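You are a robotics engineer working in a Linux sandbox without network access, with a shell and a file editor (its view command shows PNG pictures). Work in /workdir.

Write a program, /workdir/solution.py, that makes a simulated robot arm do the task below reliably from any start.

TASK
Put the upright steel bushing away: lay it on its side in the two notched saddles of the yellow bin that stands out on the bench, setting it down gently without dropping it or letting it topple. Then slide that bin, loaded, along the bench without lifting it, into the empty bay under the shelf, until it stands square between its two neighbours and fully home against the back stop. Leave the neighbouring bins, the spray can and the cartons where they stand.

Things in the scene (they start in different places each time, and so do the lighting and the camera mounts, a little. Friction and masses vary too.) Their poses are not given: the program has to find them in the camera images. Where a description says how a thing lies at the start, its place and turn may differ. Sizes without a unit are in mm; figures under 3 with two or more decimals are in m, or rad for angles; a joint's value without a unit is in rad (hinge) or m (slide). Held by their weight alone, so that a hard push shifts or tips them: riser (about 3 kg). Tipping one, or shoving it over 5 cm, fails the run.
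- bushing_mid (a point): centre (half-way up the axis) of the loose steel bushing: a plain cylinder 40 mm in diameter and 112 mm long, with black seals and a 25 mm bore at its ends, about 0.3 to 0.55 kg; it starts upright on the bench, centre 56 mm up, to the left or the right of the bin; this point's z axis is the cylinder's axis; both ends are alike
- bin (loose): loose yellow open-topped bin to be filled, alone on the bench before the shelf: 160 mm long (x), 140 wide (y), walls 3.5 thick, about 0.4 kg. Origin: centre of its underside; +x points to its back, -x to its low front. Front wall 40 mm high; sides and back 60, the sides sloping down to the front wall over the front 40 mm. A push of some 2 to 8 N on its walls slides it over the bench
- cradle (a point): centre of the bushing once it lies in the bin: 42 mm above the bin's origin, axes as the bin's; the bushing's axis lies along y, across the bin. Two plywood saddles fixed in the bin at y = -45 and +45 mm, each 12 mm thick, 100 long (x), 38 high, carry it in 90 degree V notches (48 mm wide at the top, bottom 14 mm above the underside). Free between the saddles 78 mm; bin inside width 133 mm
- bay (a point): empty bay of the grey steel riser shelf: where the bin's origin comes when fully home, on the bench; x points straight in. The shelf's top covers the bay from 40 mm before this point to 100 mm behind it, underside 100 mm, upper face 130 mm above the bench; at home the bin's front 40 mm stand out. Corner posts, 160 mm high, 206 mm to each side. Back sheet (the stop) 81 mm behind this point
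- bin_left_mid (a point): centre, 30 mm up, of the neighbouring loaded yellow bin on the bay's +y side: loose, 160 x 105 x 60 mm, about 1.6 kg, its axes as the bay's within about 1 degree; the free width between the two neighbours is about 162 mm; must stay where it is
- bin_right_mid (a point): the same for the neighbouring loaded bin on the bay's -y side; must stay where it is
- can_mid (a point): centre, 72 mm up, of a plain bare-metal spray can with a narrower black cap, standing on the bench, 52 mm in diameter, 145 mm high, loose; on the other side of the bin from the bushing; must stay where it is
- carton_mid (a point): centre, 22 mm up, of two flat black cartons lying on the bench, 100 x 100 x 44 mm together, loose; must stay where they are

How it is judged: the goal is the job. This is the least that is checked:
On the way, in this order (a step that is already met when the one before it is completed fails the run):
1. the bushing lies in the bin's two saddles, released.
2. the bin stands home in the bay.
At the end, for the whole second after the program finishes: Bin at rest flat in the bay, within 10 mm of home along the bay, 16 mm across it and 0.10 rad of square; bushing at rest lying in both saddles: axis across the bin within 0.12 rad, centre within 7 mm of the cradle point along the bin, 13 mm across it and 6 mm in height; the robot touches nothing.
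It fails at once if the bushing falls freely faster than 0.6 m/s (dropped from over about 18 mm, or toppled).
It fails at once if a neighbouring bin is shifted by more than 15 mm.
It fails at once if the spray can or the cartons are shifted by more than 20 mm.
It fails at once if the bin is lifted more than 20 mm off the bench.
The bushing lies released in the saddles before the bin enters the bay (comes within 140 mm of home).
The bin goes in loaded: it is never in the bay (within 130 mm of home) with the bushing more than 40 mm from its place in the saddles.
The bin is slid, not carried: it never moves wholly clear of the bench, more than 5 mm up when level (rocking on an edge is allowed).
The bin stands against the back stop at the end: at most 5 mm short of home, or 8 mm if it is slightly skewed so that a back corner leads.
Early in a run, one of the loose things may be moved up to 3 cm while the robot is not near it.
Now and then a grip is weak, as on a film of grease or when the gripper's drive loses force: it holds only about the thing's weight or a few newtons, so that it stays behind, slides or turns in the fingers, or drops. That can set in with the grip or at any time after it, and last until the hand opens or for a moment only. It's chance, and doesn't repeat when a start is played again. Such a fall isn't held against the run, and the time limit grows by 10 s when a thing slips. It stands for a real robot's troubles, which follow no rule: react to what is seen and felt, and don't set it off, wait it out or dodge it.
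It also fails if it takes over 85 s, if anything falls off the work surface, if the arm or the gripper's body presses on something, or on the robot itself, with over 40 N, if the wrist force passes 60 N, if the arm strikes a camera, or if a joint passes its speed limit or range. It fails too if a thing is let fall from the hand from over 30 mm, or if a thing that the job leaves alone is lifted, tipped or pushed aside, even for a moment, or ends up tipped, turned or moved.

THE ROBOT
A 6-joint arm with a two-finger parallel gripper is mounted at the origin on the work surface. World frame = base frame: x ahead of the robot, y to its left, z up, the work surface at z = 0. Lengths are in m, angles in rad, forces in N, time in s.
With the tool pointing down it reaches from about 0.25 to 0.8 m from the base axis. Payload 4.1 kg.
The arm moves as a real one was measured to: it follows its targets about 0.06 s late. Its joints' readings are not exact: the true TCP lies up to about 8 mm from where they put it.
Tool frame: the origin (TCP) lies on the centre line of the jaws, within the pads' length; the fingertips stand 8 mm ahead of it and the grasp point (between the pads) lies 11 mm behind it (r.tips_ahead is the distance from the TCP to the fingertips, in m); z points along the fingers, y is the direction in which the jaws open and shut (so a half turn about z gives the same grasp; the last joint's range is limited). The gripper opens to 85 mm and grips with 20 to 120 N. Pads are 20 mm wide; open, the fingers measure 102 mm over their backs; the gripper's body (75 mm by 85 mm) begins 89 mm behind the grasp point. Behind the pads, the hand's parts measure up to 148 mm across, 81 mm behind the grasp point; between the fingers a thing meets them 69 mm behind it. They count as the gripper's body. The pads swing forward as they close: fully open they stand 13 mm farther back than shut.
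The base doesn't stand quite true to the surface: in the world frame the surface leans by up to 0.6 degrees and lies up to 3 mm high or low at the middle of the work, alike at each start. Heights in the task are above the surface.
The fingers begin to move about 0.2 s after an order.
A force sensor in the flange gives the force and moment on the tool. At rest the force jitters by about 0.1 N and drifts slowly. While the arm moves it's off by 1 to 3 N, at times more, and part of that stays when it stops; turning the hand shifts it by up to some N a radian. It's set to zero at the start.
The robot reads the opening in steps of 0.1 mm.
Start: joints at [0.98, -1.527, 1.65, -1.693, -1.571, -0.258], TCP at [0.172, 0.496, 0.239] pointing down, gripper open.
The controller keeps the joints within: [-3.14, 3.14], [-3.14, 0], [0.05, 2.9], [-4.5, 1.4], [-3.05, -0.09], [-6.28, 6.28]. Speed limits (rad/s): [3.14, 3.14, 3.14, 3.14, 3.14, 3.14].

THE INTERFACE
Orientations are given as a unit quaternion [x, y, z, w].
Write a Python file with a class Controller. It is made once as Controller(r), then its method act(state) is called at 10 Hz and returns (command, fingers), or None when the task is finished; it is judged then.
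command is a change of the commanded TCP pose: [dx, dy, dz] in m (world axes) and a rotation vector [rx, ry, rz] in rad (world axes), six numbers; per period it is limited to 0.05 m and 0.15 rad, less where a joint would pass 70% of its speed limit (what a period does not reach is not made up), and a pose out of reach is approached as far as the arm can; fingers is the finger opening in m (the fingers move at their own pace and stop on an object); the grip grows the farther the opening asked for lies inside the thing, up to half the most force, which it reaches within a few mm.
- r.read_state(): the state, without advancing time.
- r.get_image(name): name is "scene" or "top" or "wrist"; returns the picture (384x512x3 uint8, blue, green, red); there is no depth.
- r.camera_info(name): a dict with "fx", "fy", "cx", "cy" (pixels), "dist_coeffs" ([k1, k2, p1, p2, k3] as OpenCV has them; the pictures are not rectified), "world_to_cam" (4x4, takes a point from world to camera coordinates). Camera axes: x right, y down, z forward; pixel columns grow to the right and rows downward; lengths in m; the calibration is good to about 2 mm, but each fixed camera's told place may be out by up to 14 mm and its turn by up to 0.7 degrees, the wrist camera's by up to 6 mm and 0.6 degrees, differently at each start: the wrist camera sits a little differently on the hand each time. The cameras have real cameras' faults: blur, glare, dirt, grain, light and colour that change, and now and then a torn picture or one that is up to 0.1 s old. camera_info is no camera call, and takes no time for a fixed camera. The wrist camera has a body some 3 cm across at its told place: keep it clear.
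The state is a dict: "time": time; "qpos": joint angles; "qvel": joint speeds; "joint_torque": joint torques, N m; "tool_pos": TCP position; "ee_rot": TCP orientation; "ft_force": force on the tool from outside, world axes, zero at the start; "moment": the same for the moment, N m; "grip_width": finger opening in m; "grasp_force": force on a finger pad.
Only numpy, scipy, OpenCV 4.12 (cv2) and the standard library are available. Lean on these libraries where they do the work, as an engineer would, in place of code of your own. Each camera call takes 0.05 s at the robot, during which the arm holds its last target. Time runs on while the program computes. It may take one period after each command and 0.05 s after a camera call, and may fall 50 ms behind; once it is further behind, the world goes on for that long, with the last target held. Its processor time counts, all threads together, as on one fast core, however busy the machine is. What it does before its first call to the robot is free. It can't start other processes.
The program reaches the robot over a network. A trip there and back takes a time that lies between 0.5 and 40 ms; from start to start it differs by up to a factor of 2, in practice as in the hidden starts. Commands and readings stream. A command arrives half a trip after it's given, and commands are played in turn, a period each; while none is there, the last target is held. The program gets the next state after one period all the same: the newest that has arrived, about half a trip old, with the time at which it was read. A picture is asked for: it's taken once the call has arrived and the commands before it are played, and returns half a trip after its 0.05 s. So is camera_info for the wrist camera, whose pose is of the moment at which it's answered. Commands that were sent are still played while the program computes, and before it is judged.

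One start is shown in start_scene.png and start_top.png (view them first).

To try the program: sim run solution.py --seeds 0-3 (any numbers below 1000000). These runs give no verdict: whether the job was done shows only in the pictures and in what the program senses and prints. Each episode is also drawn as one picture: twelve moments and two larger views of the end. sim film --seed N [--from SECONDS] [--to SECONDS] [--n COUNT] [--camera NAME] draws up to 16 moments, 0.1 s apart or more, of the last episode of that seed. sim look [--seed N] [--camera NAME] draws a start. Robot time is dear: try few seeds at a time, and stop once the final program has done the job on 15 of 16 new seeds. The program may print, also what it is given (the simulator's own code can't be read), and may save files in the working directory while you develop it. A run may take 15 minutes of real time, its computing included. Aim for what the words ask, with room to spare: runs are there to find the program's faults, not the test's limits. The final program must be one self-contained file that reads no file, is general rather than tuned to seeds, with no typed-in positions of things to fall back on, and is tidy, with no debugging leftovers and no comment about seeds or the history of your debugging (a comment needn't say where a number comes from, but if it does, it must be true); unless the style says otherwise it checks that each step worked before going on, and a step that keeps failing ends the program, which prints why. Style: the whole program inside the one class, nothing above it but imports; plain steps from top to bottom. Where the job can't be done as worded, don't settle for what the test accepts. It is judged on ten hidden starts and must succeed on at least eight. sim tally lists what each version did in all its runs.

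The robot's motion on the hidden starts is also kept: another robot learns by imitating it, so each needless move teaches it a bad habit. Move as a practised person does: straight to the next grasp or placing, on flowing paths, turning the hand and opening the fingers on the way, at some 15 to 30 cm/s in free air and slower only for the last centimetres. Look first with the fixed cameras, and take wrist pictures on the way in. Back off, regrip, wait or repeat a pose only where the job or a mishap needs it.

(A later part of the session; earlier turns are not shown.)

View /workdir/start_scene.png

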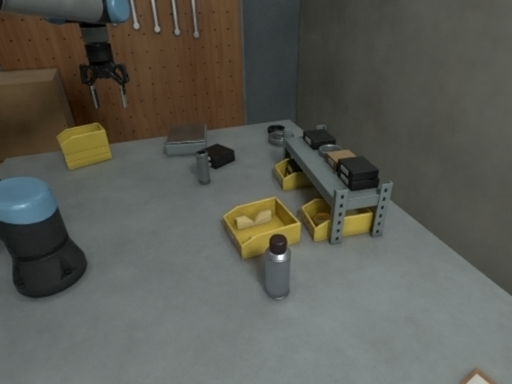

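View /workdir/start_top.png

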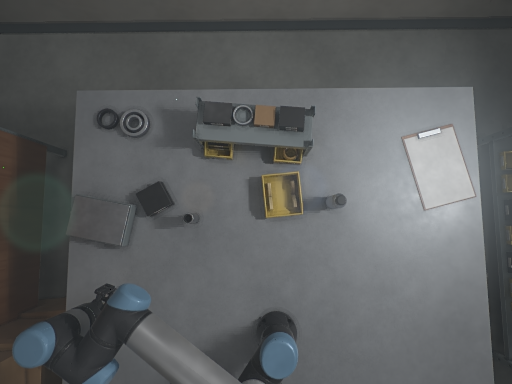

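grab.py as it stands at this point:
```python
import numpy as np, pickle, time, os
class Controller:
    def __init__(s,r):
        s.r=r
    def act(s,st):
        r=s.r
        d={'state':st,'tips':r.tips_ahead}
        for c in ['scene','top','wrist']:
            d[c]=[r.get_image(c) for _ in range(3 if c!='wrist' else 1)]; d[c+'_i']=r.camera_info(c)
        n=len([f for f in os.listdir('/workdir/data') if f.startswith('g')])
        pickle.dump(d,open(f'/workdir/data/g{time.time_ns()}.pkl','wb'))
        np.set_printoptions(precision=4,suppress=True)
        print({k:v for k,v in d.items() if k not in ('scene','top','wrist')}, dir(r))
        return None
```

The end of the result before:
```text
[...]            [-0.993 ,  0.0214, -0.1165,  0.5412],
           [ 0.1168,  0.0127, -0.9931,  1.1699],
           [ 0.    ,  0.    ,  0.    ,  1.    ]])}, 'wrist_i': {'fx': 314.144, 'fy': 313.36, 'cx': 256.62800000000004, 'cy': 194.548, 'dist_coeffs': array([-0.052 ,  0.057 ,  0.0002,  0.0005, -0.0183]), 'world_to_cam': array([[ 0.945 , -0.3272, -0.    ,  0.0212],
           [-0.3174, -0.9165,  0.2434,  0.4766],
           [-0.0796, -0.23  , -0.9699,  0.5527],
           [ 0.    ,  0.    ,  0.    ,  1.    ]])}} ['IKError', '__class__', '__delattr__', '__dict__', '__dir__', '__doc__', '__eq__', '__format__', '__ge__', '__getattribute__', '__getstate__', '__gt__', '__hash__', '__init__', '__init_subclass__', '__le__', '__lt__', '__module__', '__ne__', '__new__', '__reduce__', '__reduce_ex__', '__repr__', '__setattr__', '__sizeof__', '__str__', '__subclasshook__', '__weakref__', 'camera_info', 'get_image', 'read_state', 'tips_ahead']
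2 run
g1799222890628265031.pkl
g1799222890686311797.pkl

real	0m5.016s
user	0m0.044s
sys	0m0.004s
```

```bash
cd /workdir; sed -i '/print(/d' grab.py; sim run grab.py --seeds 2-19 | grep -c ran; ls data | wc -l; cat > lib.py <<'E'
import pickle,glob,numpy as np,cv2
from scipy.spatial.transform import Rotation as R
np.set_printoptions(precision=4,suppress=True,linewidth=150)
G=[pickle.load(open(f,'rb')) for f in sorted(glob.glob('/workdir/data/g*.pkl'))]
def K(i): return np.array([[i['fx'],0,i['cx']],[0,i['fy'],i['cy']],[0,0,1]])
def proj(i,P):
    T=i['world_to_cam'];P=np.asarray(P,float).reshape(-1,3)
    return cv2.projectPoints(P,cv2.Rodrigues(T[:3,:3])[0],T[:3,3],K(i),i['dist_coeffs'])[0].reshape(-1,2)
def ortho(im,i,z,x0=.3,x1=.9,y0=-.5,y1=.5,res=.002):
    xs=np.arange(x1,x0,-res);ys=np.arange(y1,y0,-res)
    X,Y=np.meshgrid(xs,ys,indexing='ij')
    p=proj(i,np.c_[X.ravel(),Y.ravel(),np.full(X.size,z)]).reshape(*X.shape,2).astype('f4')
    return cv2.remap(im,p[...,0],p[...,1],cv2.INTER_CUBIC)
def tile(ims,n):
    ims=list(ims)
    while len(ims)%n: ims.append(np.zeros_like(ims[0]))
    return np.vstack([np.hstack(ims[i:i+n]) for i in range(0,len(ims),n)])
E
python3 -c "
from lib import *
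g=G[0]
for c in ['scene','top','wrist']: print(np.linalg.inv(g[c+'_i']['world_to_cam']))
T=np.eye(4);T[:3,:3]=R.from_quat(g['state']['ee_rot']).as_matrix();T[:3,3]=g['state']['tool_pos'];print(T)
for g in G[:4]:print(np.linalg.inv(g['wrist_i']['world_to_cam']@T))
cv2.imwrite('m.png',tile([ortho(g['top'][0],g['top_i'],.04) for g in G],4))
cv2.imwrite('m2.png',tile([g['scene'][0][70:350,130:430] for g in G],5))
"
```

View /workdir/m.png

View /workdir/m2.png

```text
18
20
[[ 0.9524 -0.1706  0.2525  0.2889]
 [-0.3047 -0.5189  0.7987 -0.7347]
 [-0.0053 -0.8376 -0.5462  0.608 ]
 [ 0.      0.      0.      1.    ]]
[[-0.013  -0.9942  0.1067  0.4297]
 [-0.9999  0.0135  0.004   0.0337]
 [-0.0054 -0.1067 -0.9943  1.2113]
 [ 0.      0.      0.      1.    ]]
[[ 0.945  -0.3174 -0.0796  0.1753]
 [-0.3272 -0.9165 -0.23    0.5709]
 [-0.      0.2434 -0.9699  0.4201]
 [ 0.      0.      0.      1.    ]]
[[ 0.3267  0.9451 -0.0001  0.1715]
 [ 0.9451 -0.3267 -0.0001  0.4962]
 [-0.0001 -0.     -1.      0.2392]
 [ 0.      0.      0.      1.    ]]
[[-0.0006 -0.97   -0.2433  0.0718]
 [ 1.     -0.0005 -0.0001 -0.0208]
 [-0.     -0.2433  0.97   -0.181 ]
 [ 0.      0.      0.      1.    ]]
[[-0.0006 -0.97   -0.2433  0.0718]
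 [ 1.     -0.0005 -0.0001 -0.0208]
 [-0.     -0.2433  0.97   -0.181 ]
 [ 0.      0.      0.      1.    ]]
[[-0.0006 -0.97   -0.2433  0.0718]
 [ 1.     -0.0005 -0.0001 -0.0208]
 [-0.     -0.2433  0.97   -0.181 ]
 [ 0.      0.      0.      1.    ]]
[[-0.0006 -0.97   -0.2433  0.0718]
 [ 1.     -0.0005 -0.0001 -0.0208]
 [-0.     -0.2433  0.97   -0.181 ]
 [ 0.      0.      0.      1.    ]]
```

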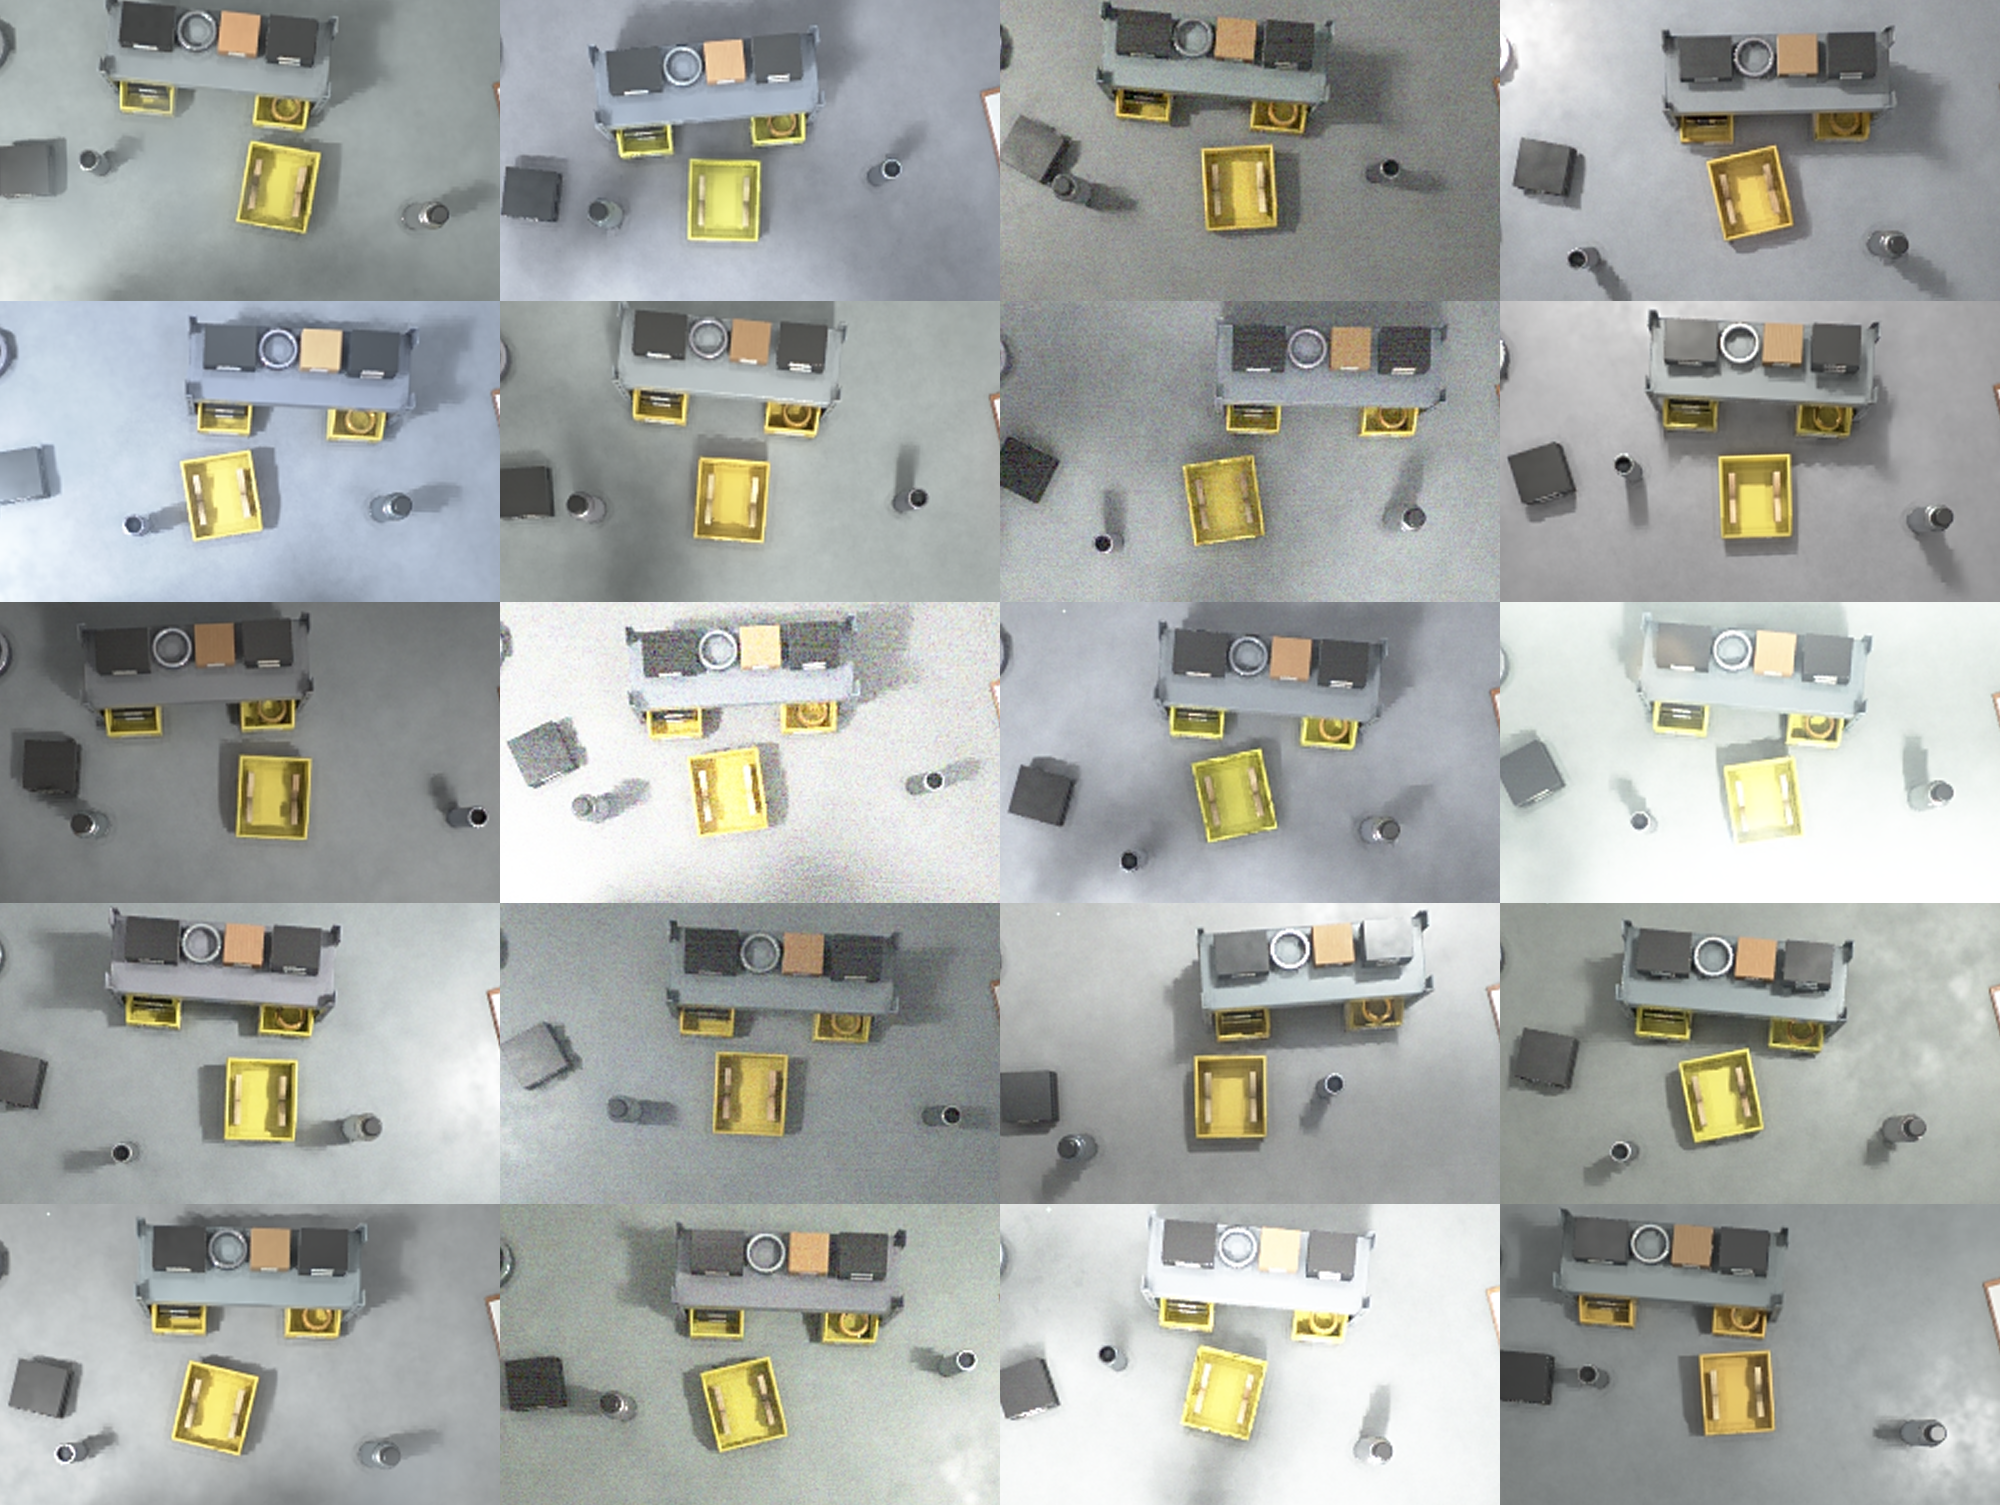

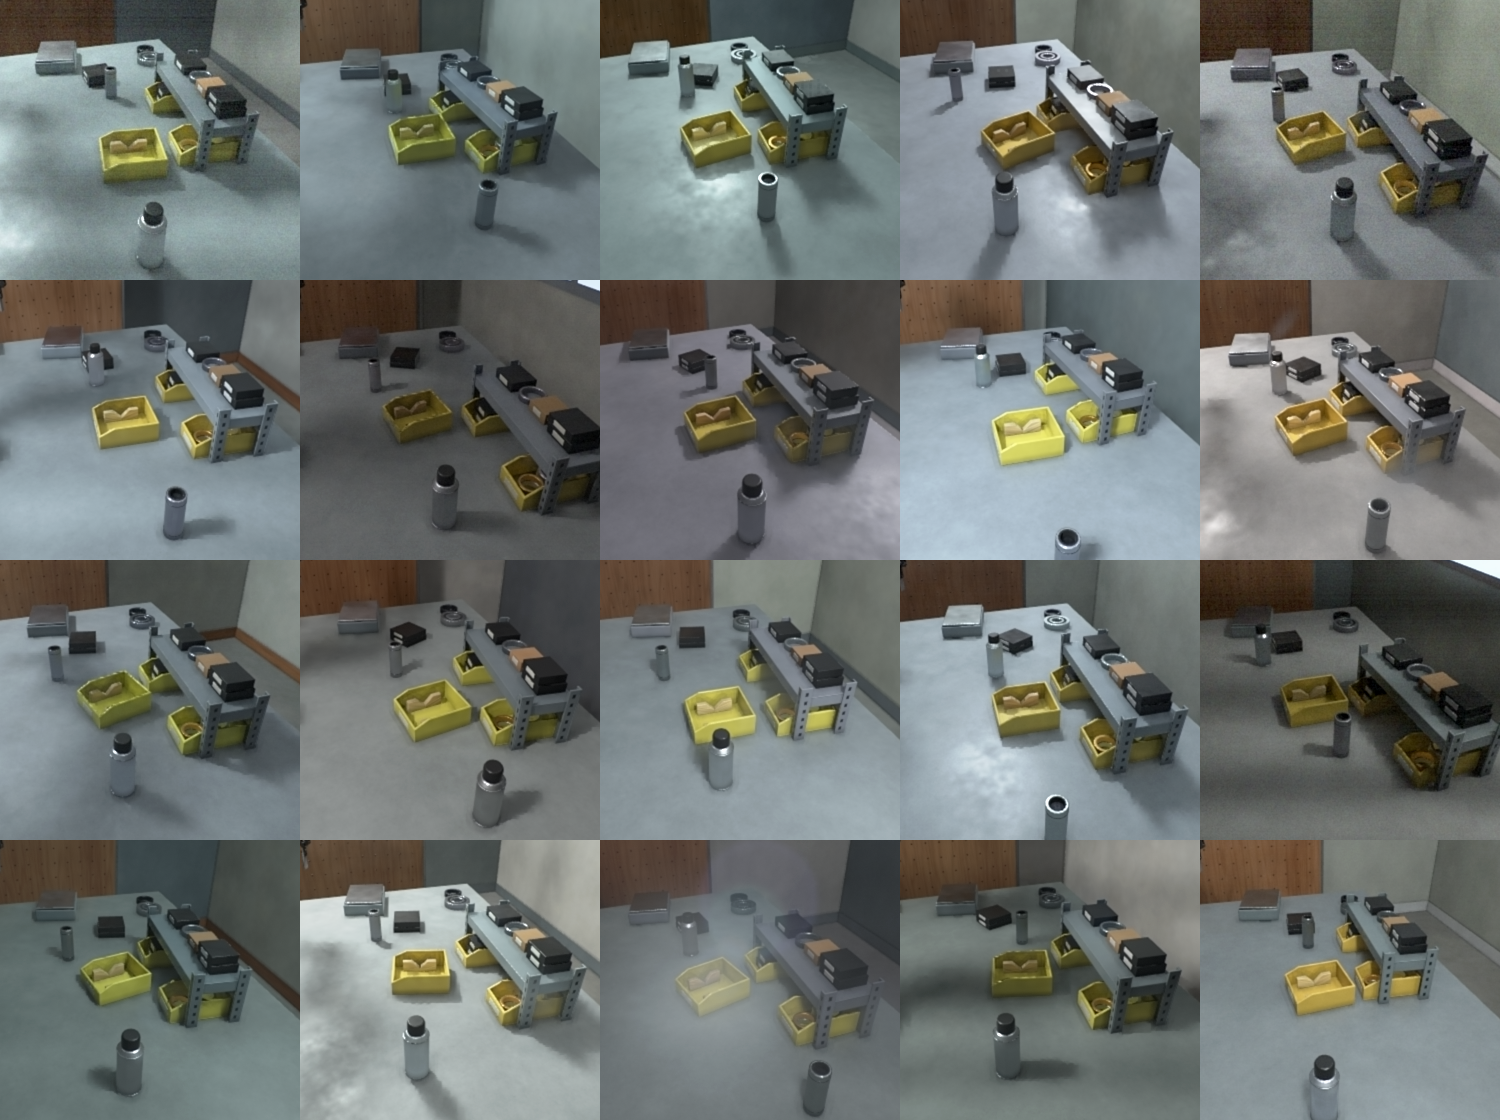

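```bash
cd /workdir; python3 -c "
from lib import *
up=lambda a,k:cv2.resize(a,None,fx=k,fy=k,interpolation=cv2.INTER_CUBIC)
cv2.imwrite('m.png',tile([up(G[i]['top'][0][90:260,130:400],3.5) for i in (0,2,9,11)],2))
cv2.imwrite('m2.png',tile([up(g['wrist'][0][210:350,150:450],1.3) for g in G],4))
cv2.imwrite('m3.png',tile([up(G[i]['scene'][0][110:350,170:420],3) for i in (1,7,14,17)],2))
"
```

View /workdir/m.png

View /workdir/m2.png

View /workdir/m3.png

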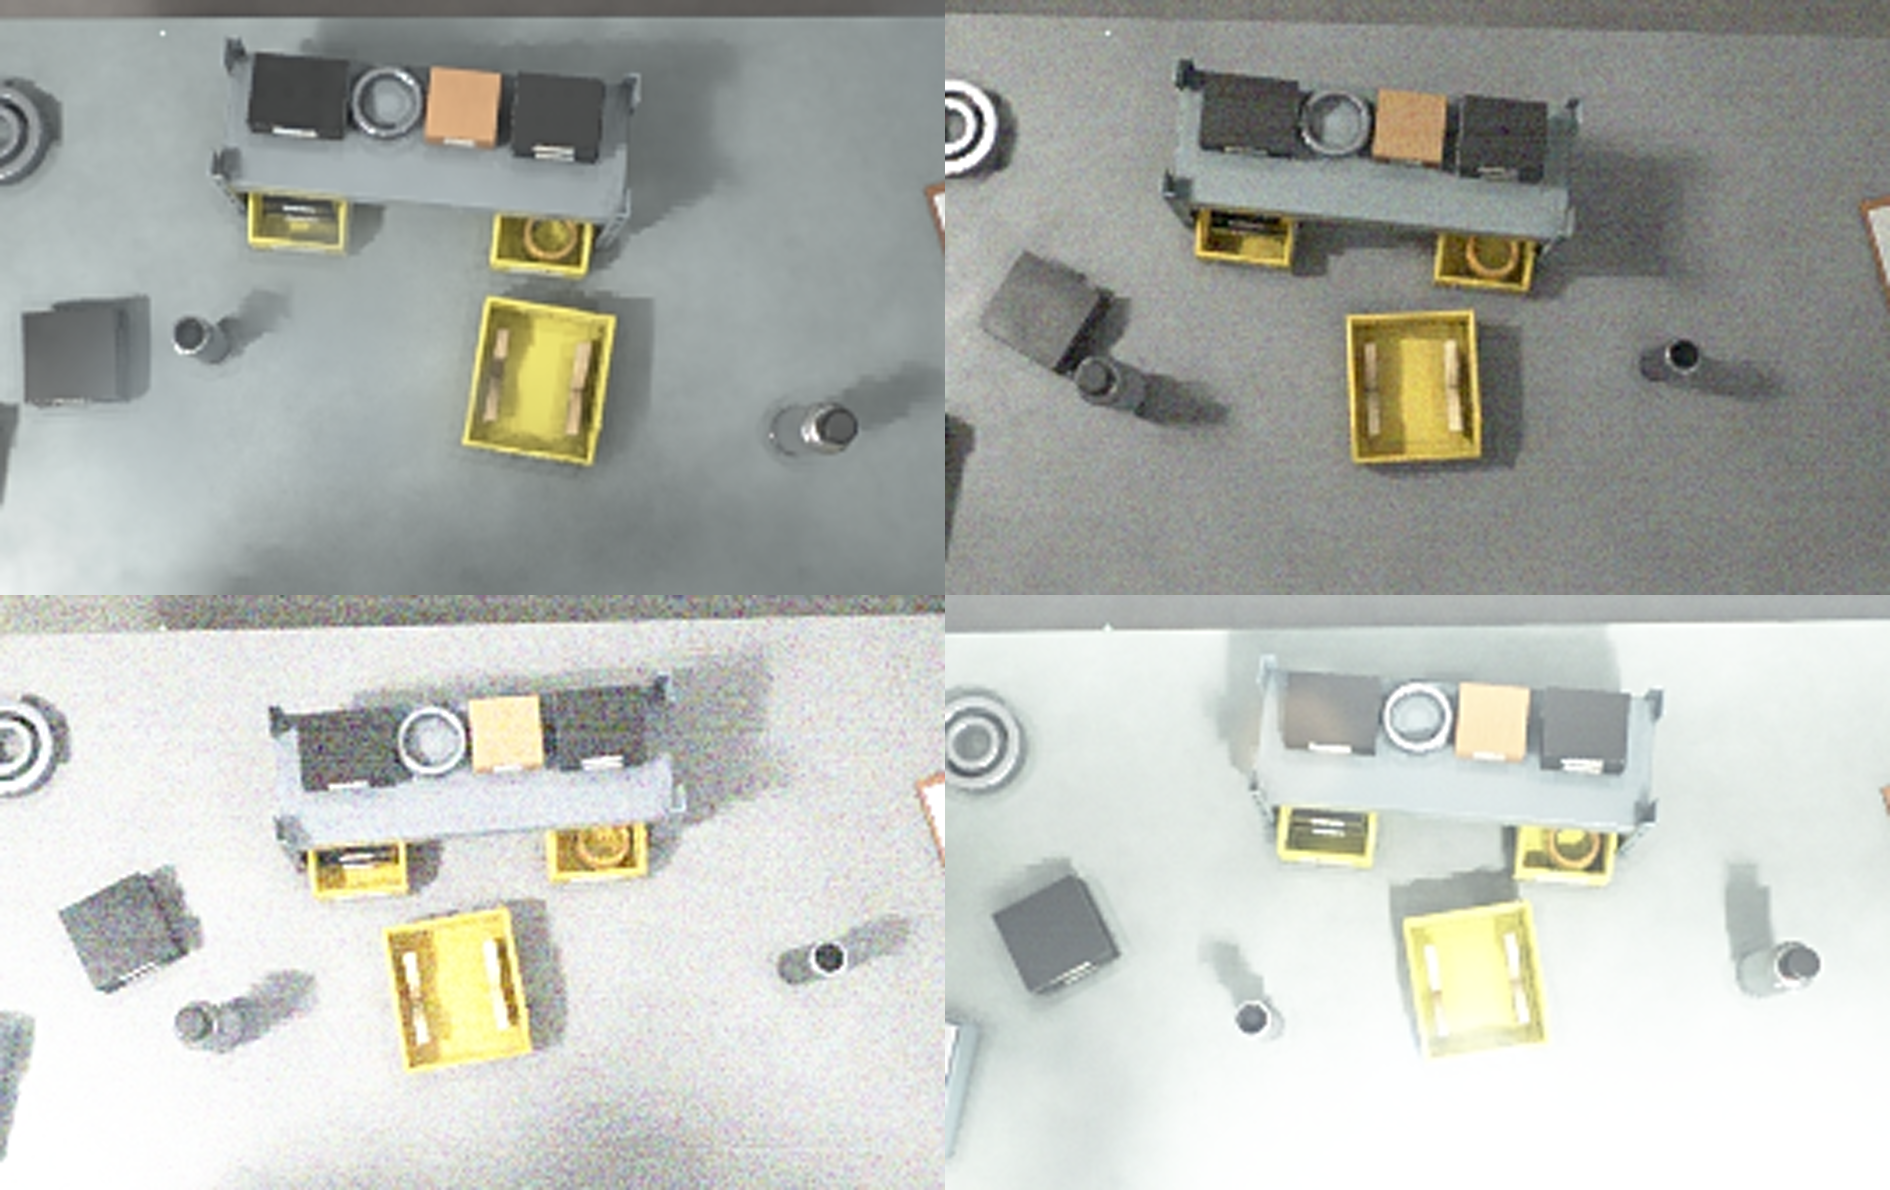

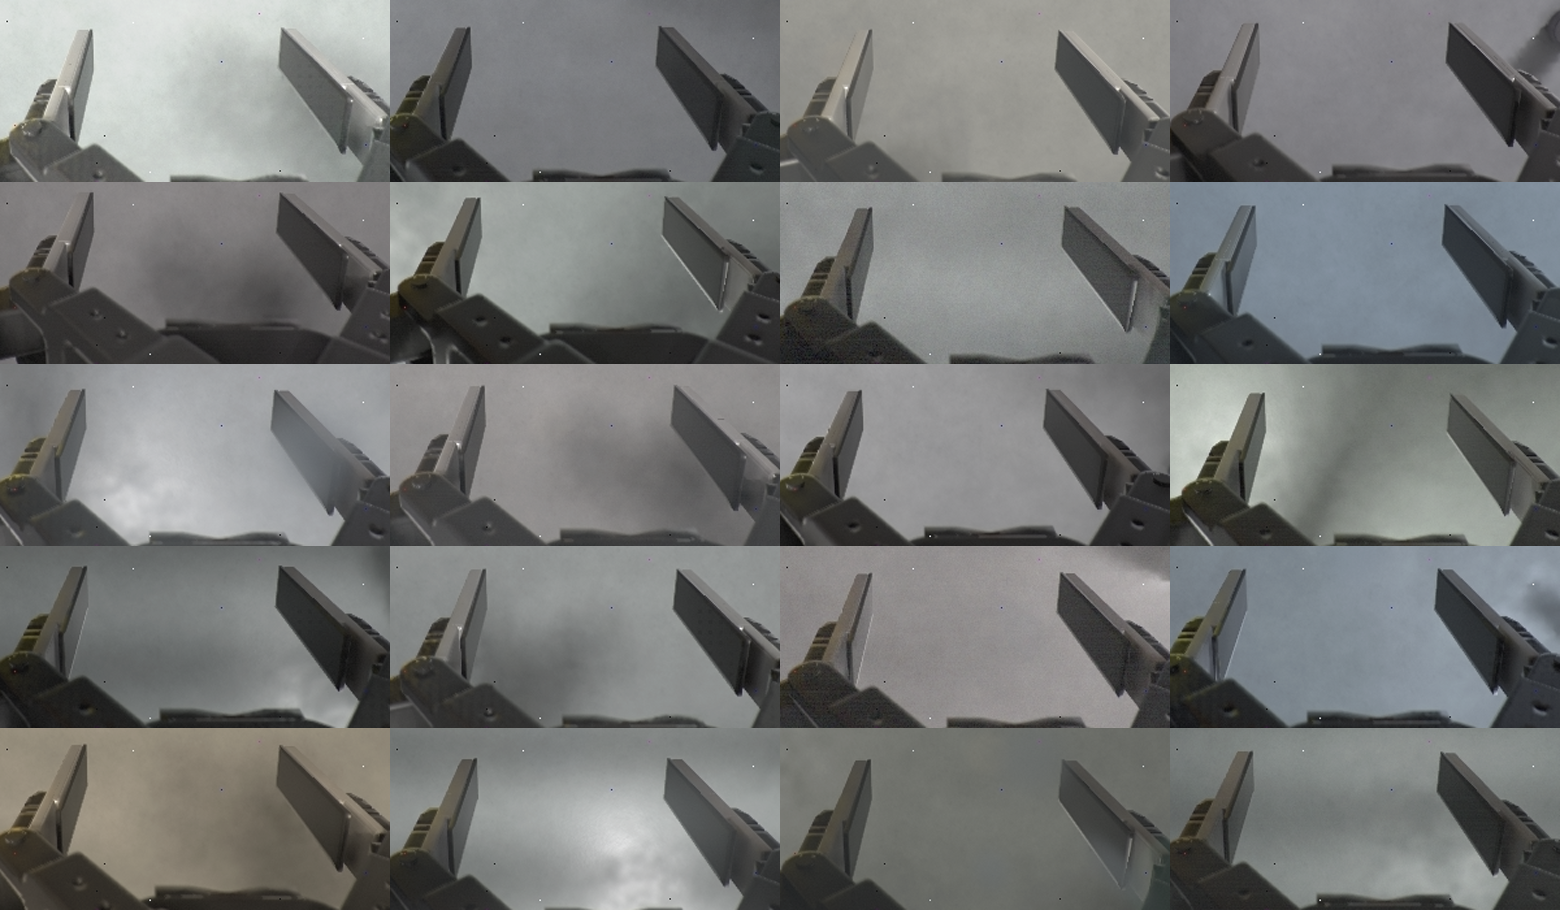

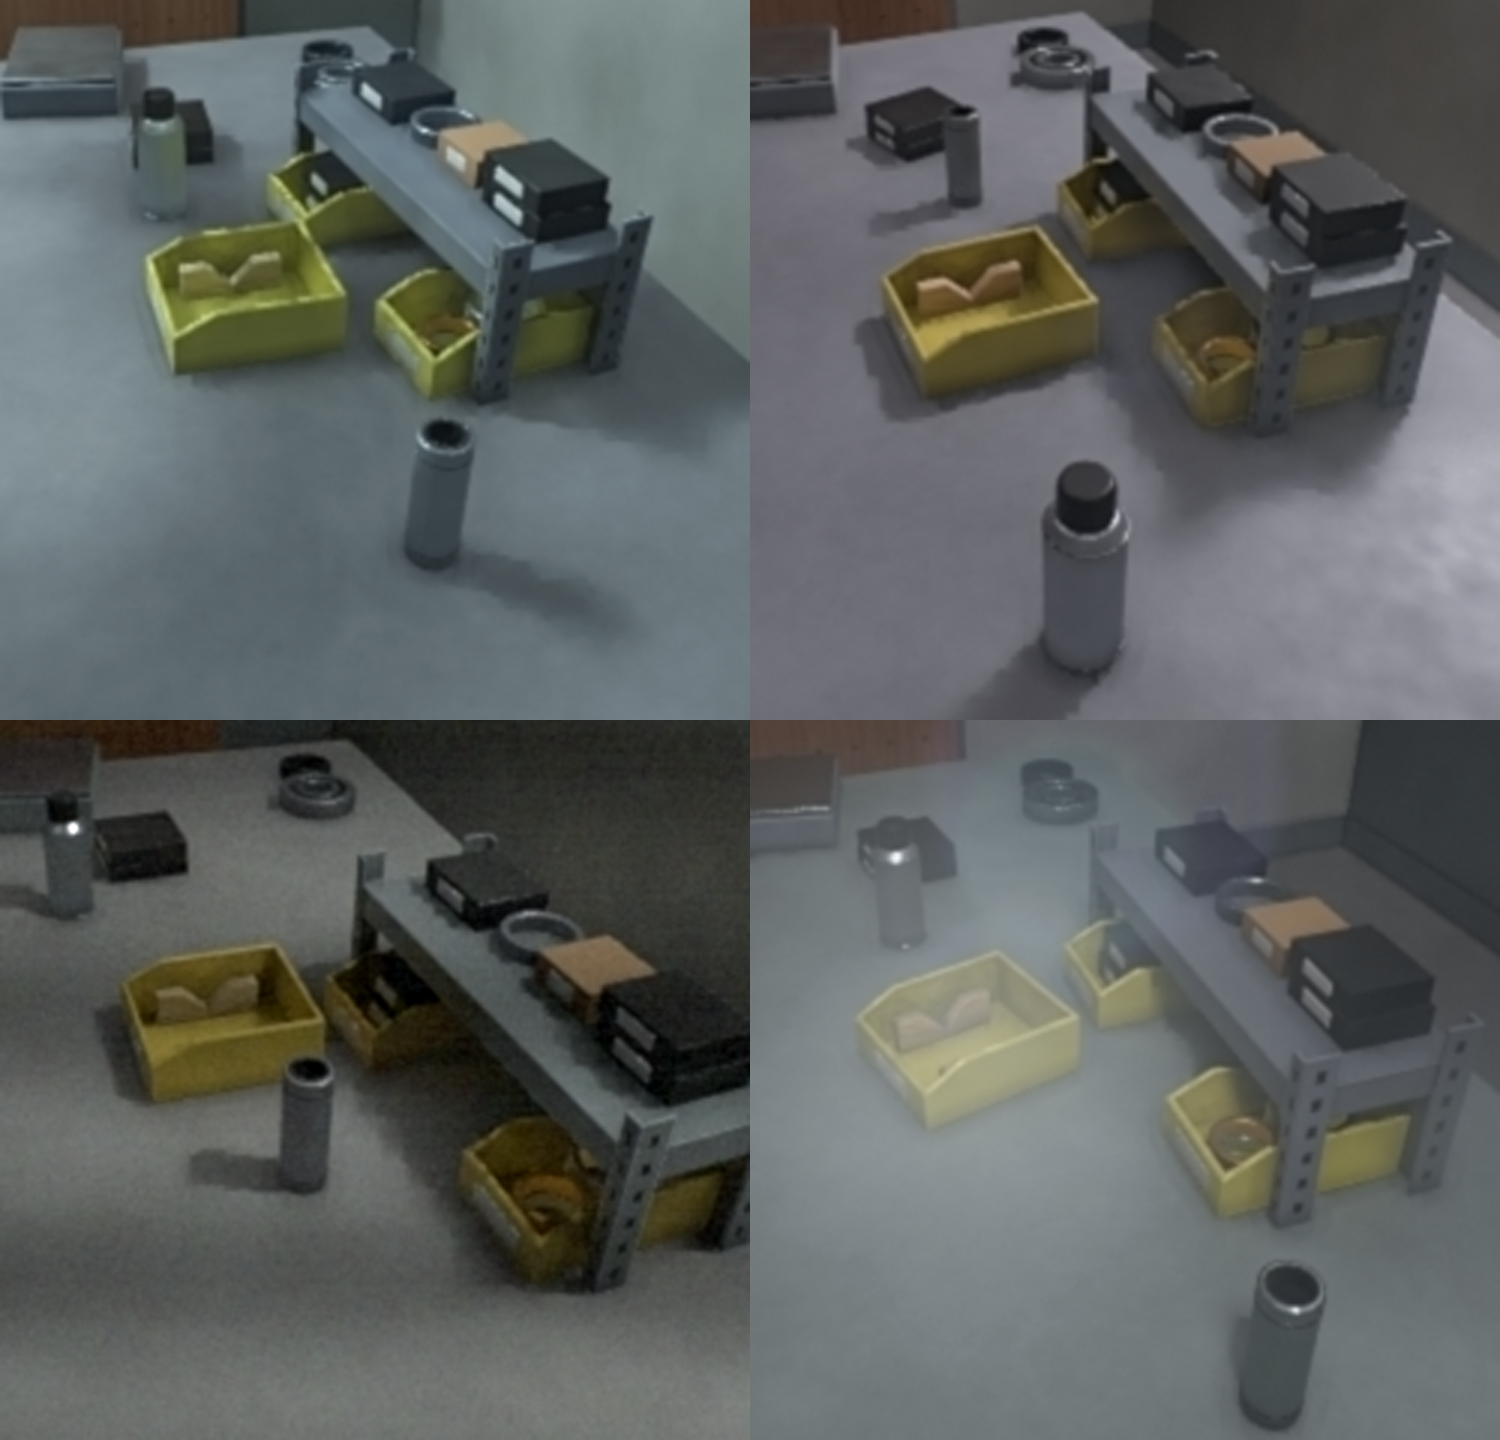

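```bash
cd /workdir; cat > vis.py <<'E'
from types import SimpleNamespace
import cv2, numpy as np
from scipy.optimize import differential_evolution
from scipy.spatial.transform import Rotation
class V:
    def __init__(self): self.rng=np.random.default_rng(0)
    def make_view(self, pictures, info):
        K = np.array([[info["fx"], 0, info["cx"]], [0, info["fy"], info["cy"]], [0, 0, 1]])
        picture = np.median(pictures, axis=0) if len(pictures) > 1 else pictures[0]
        picture = cv2.undistort(picture.astype(np.float32), K, np.asarray(info["dist_coeffs"]))
        pose = np.linalg.inv(info["world_to_cam"])
        return SimpleNamespace(K=K, turn=pose[:3, :3], eye=pose[:3, 3], picture=picture,
                               grey=40 * np.log(picture.mean(axis=2) + 20),
                               yellow=picture @ np.float32([-1, 0.5, 0.5]))
    @staticmethod
    def project(view, points):
        rays = (points - view.eye) @ (view.turn @ view.K.T)
        return (rays[..., :2] / np.maximum(rays[..., 2:], 1e-3)).astype(np.float32)
    @staticmethod
    def unproject(view, pixel, height):
        ray = view.turn @ np.linalg.solve(view.K, [*pixel, 1])
        return view.eye + ray * (height - view.eye[2]) / ray[2]
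    @staticmethod
    def edges(channel, blur, strong):
        smooth = cv2.GaussianBlur(channel, (0, 0), blur)
        gx, gy = (cv2.Sobel(smooth, cv2.CV_32F, *d, scale=blur * 0.31) for d in ((1, 0), (0, 1)))
        size = cv2.magnitude(gx, gy) + strong
        return cv2.merge([gx / size, gy / size])
    def across(self, view, edges, lines):
        pixels = self.project(view, lines)
        middle, step = (pixels[:, 1:] + pixels[:, :-1]) / 2, np.diff(pixels, axis=1)
        g = cv2.remap(edges, middle, None, cv2.INTER_LINEAR)
        return (g[..., 1] * step[..., 0] - g[..., 0] * step[..., 1]) / (np.hypot(step[...,0],step[...,1]) + 1e-6)
    def maximise(self, score, guess, reach, rounds=25, pop=20):
        guess, reach = np.asarray(guess, float), np.asarray(reach, float)
        fit = differential_evolution(lambda p: -score(p.T), np.c_[guess - reach, guess + reach], x0=guess,
                                     popsize=pop, maxiter=rounds, tol=0, polish=False, vectorized=True,
                                     updating="deferred", rng=0)
        return fit.x, -fit.fun
    @staticmethod
    def place(points, poses):
        poses = np.atleast_2d(poses)
        c, s = np.cos(poses[:, 2:3]), np.sin(poses[:, 2:3])
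        x, y, z = np.transpose(points)
        return np.stack([poses[:, :1] + c * x - s * y, poses[:, 1:2] + s * x + c * y, z + poses[:, 3:4]], axis=-1)
    def bin_outline(self, view, pose, width, y=0):
        side = [(-0.08, 0), (0.08, 0), (0.08, 0.06), (-0.04, 0.06), (-0.08, 0.04)]
        corners = np.array([(x, y + s * width / 2, z) for x, z in side for s in (-1, 1)])
        hull = corners[cv2.convexHull(self.project(view, self.place(corners, pose)[0]), returnPoints=False)[:, 0]]
        runs = [np.linspace(a, b, int(np.linalg.norm(b - a) / 0.008) + 1, endpoint=False)
                for a, b in zip(hull, np.roll(hull, -1, axis=0))]
        return np.vstack(runs + [hull[:1]])
    def fit_bin(self, view, pose, reach, blurs):
        for blur in blurs:
            e = self.edges(view.yellow, blur, 40)
            line = self.bin_outline(view, pose, 0.14)
            pose, q = self.maximise(lambda p: self.across(view, e, self.place(line, p)).mean(axis=1), pose, reach)
            reach = np.minimum(reach, [0.008, 0.008, 0.06, 0.008])
        return pose, q
    def fit_bay(self, view, pose, reach, blurs):
        pose=np.r_[pose[:4],0]
        for blur in blurs:
            e = self.edges(view.yellow, blur, 40)
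            lines = [self.bin_outline(view, pose[:4], 0.105, s*0.1335) for s in (-1,1)]
            def score(p):
                out=[]
                for s,line in zip((-1,1),lines):
                    pp=p.copy(); pp[:,0]-=s*p[:,4]*np.sin(p[:,2]); pp[:,1]+=s*p[:,4]*np.cos(p[:,2])
                    out.append(self.across(view, e, self.place(line, pp))[:, np.maximum(line[1:,0],line[:-1,0])<-0.03])
                return np.hstack(out).mean(axis=1)
            pose, q = self.maximise(score, pose, np.r_[reach[:4],.005])
            reach = np.minimum(reach[:4], [0.008, 0.008, 0.06, 0.008])
        return pose, q
E
cat > t1.py <<'E'
from lib import *
from vis import V
import time
cv2.setNumThreads(1)
v=V();ims=[]
for k,g in enumerate(G):
    t0=time.process_time()
    top=v.make_view(g['top'],g['top_i']);sc=v.make_view(g['scene'],g['scene_i'])
    xs,ys=np.arange(.3,.9,.004),np.arange(-.35,.35,.004)
    grid=np.stack(np.meshgrid(xs,ys,[.04],indexing='ij'),-1)[:,:,0]
    m=cv2.remap(top.yellow,v.project(top,grid),None,1)
    m=cv2.blur(m,(38,34)); i,j=np.unravel_index(m.argmax(),m.shape)
    t1=time.process_time()
    b,q=v.fit_bin(top,np.array([xs[i],ys[j],0,0]),[.03,.03,.5,0],(2.5,1))
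    t2=time.process_time()
    b2,q2=v.fit_bin(sc,b,[.04,.06,.05,0],(2.5,1))
    y,qy=v.fit_bay(top,b*[1,1,0,0]+[.23,0,0,0],[.08,.2,.2,0],(3,1))
    y2,qy2=v.fit_bay(sc,y[:4]+b2-b,[.015,.02,.03,0],(1,))
    def rel(b,y):
        c,s=np.cos(y[2]),np.sin(y[2]);d=b[:2]-y[:2];return np.array([c*d[0]+s*d[1],-s*d[0]+c*d[1],b[2]-y[2]])
    print(k,b[:3],(b2-b)[:3],'%.2f %.2f'%(q,q2),y[[0,1,2,4]],'%.2f %.2f'%(qy,qy2),rel(b,y),rel(b2,y2)-rel(b,y),'%.3f %.3f'%(t1-t0,t2-t1))
    im=cv2.resize(top.picture.astype('u1'),None,fx=3,fy=3,interpolation=2)
    for p,w,o in((b,.14,0),(y[:4],.105,.1335+y[4]),(y[:4],.105,-.1335-y[4])):
        cv2.polylines(im,[((v.project(top,v.place(v.bin_outline(top,p,w,o),p)[0])*3+1)*16).astype('i4')],False,(0,0,255),1,16,4)
    ims.append(im[380:720,560:1000])
cv2.imwrite('m.png',tile(ims,4))
E
python3 t1.py
```

View /workdir/m.png

```text
0 [ 0.5252 -0.0542 -0.1671] [-0.0027  0.0109  0.0193] 0.59 0.39 [ 0.7467  0.0673 -0.1077  0.0024] 0.56 0.33 [-0.2072 -0.1446 -0.0594] [-0.0011 -0.0096  0.0184] 0.061 0.044
1 [ 0.4989  0.0525 -0.0235] [ 0.0157 -0.0147 -0.0199] 0.62 0.34 [0.6881 0.0827 0.0885 0.0019] 0.59 0.22 [-0.1911 -0.0134 -0.112 ] [-0.0007 -0.0147  0.0241] 0.067 0.047
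2 [0.5248 0.0229 0.0574] [-0.0148  0.0127 -0.0071] 0.59 0.39 [ 0.736   0.0746 -0.0893  0.0033] 0.57 0.32 [-0.2057 -0.0704  0.1467] [ 0.0009 -0.0063 -0.0047] 0.065 0.043
3 [0.5139 0.0011 0.2258] [-0.0068  0.0103  0.0171] 0.59 0.31 [ 0.7054 -0.0475  0.0214  0.0034] 0.48 0.18 [-0.1904  0.0527  0.2045] [-0.0111 -0.0181  0.026 ] 0.066 0.043
4 [0.5102 0.0572 0.1617] [-0.0004  0.0007 -0.003 ] 0.62 0.37 [ 0.7169 -0.084  -0.057  -0.0005] 0.61 0.30 [-0.2144  0.1292  0.2187] [-0.0009 -0.0055  0.0059] 0.059 0.043
5 [ 0.5023  0.0374 -0.0757] [0.0031 0.0126 0.0189] 0.61 0.44 [ 0.7346  0.0436 -0.0979  0.0005] 0.59 0.37 [-0.2306 -0.0288  0.0222] [-0.0011 -0.0058  0.0218] 0.056 0.043
6 [0.5009 0.0525 0.1489] [0.0081 0.0297 0.008 ] 0.60 0.27 [ 0.7209 -0.1436 -0.0265  0.0028] 0.56 0.25 [-0.2251  0.1902  0.1754] [0.0037 0.0015 0.0085] 0.067 0.039
7 [ 0.5108 -0.0094  0.0259] [ 0.      0.0122 -0.022 ] 0.62 0.32 [ 0.7267 -0.0168 -0.047   0.0017] 0.51 0.20 [-0.216  -0.0028  0.073 ] [ 0.0032 -0.0052  0.0092] 0.062 0.044
8 [ 0.508  -0.0457 -0.0292] [ 0.0121 -0.0009 -0.0168] 0.58 0.53 [0.7254 0.1025 0.0454 0.0022] 0.56 0.43 [-0.2238 -0.1382 -0.0745] [ 0.0067 -0.0038 -0.0061] 0.056 0.041
9 [0.5198 0.0443 0.1351] [-0.0158  0.0197 -0.0009] 0.58 0.36 [0.7228 0.0185 0.0412 0.0024] 0.57 0.24 [-0.2018  0.0341  0.094 ] [-0.0127 -0.0177  0.0003] 0.066 0.043
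10 [0.5124 0.0318 0.2105] [0.0127 0.0243 0.0097] 0.63 0.33 [ 0.7064 -0.0297 -0.0786 -0.0006] 0.62 0.26 [-0.1982  0.0461  0.2892] [-0.0099 -0.0117  0.0264] 0.053 0.040
11 [ 0.5026 -0.0258  0.1426] [-0.0006 -0.0093  0.0007] 0.43 0.40 [ 0.7149  0.0012 -0.0775  0.0023] 0.46 0.35 [-0.2096 -0.0434  0.2201] [ 0.0023 -0.0072  0.0239] 0.041 0.041
12 [ 0.5059 -0.0195 -0.027 ] [ 0.0036 -0.0164 -0.0126] 0.62 0.43 [ 0.7328  0.0574 -0.073   0.0008] 0.61 0.33 [-0.2207 -0.0933  0.0461] [-0.0004 -0.0088 -0.0143] 0.049 0.040
13 [ 0.5185  0.0012 -0.0427] [-0.0142 -0.0028 -0.007 ] 0.56 0.40 [ 0.7158 -0.0513 -0.0488  0.0024] 0.53 0.31 [-0.1996  0.0428  0.0062] [-0.0047 -0.0099  0.0009] 0.058 0.041
14 [0.5131 0.0387 0.0224] [ 0.0014  0.0183 -0.0079] 0.58 0.31 [ 0.7261 -0.1136  0.0815  0.0008] 0.44 0.17 [-0.1999  0.1691 -0.0591] [-0.0041  0.0024 -0.0285] 0.039 0.040
15 [0.5147 0.058  0.1985] [ 0.0042 -0.0027 -0.0161] 0.59 0.36 [ 0.7052  0.0363 -0.0888  0.0012] 0.55 0.21 [-0.1916  0.0047  0.2873] [-0.0049 -0.017   0.003 ] 0.054 0.044
16 [ 0.4913  0.0713 -0.2397] [0.0191 0.0052 0.0201] 0.63 0.43 [ 0.7247  0.0073 -0.0281  0.0018] 0.62 0.35 [-0.2351  0.0573 -0.2115] [ 0.0013 -0.003   0.0218] 0.051 0.040
17 [0.499  0.0123 0.2371] [ 0.0144  0.014  -0.0069] 0.59 0.23 [ 0.7149 -0.0692 -0.0399  0.0015] 0.58 0.23 [-0.219   0.0729  0.277 ] [-0.0044 -0.0066 -0.0091] 0.063 0.051
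18 [ 0.5225  0.0526 -0.2442] [ 0.0073 -0.0024  0.0048] 0.59 0.33 [ 0.7302 -0.0091 -0.069   0.0001] 0.53 0.26 [-0.2115  0.0473 -0.1752] [-0.0003 -0.0084  0.0299] 0.062 0.052
19 [0.5222 0.026  0.0664] [-0.0204 -0.0016 -0.0227] 0.59 0.46 [ 0.7343  0.1503 -0.081   0.0007] 0.56 0.40 [-0.2014 -0.141   0.1473] [-0.003  -0.0035 -0.0261] 0.064 0.050
```

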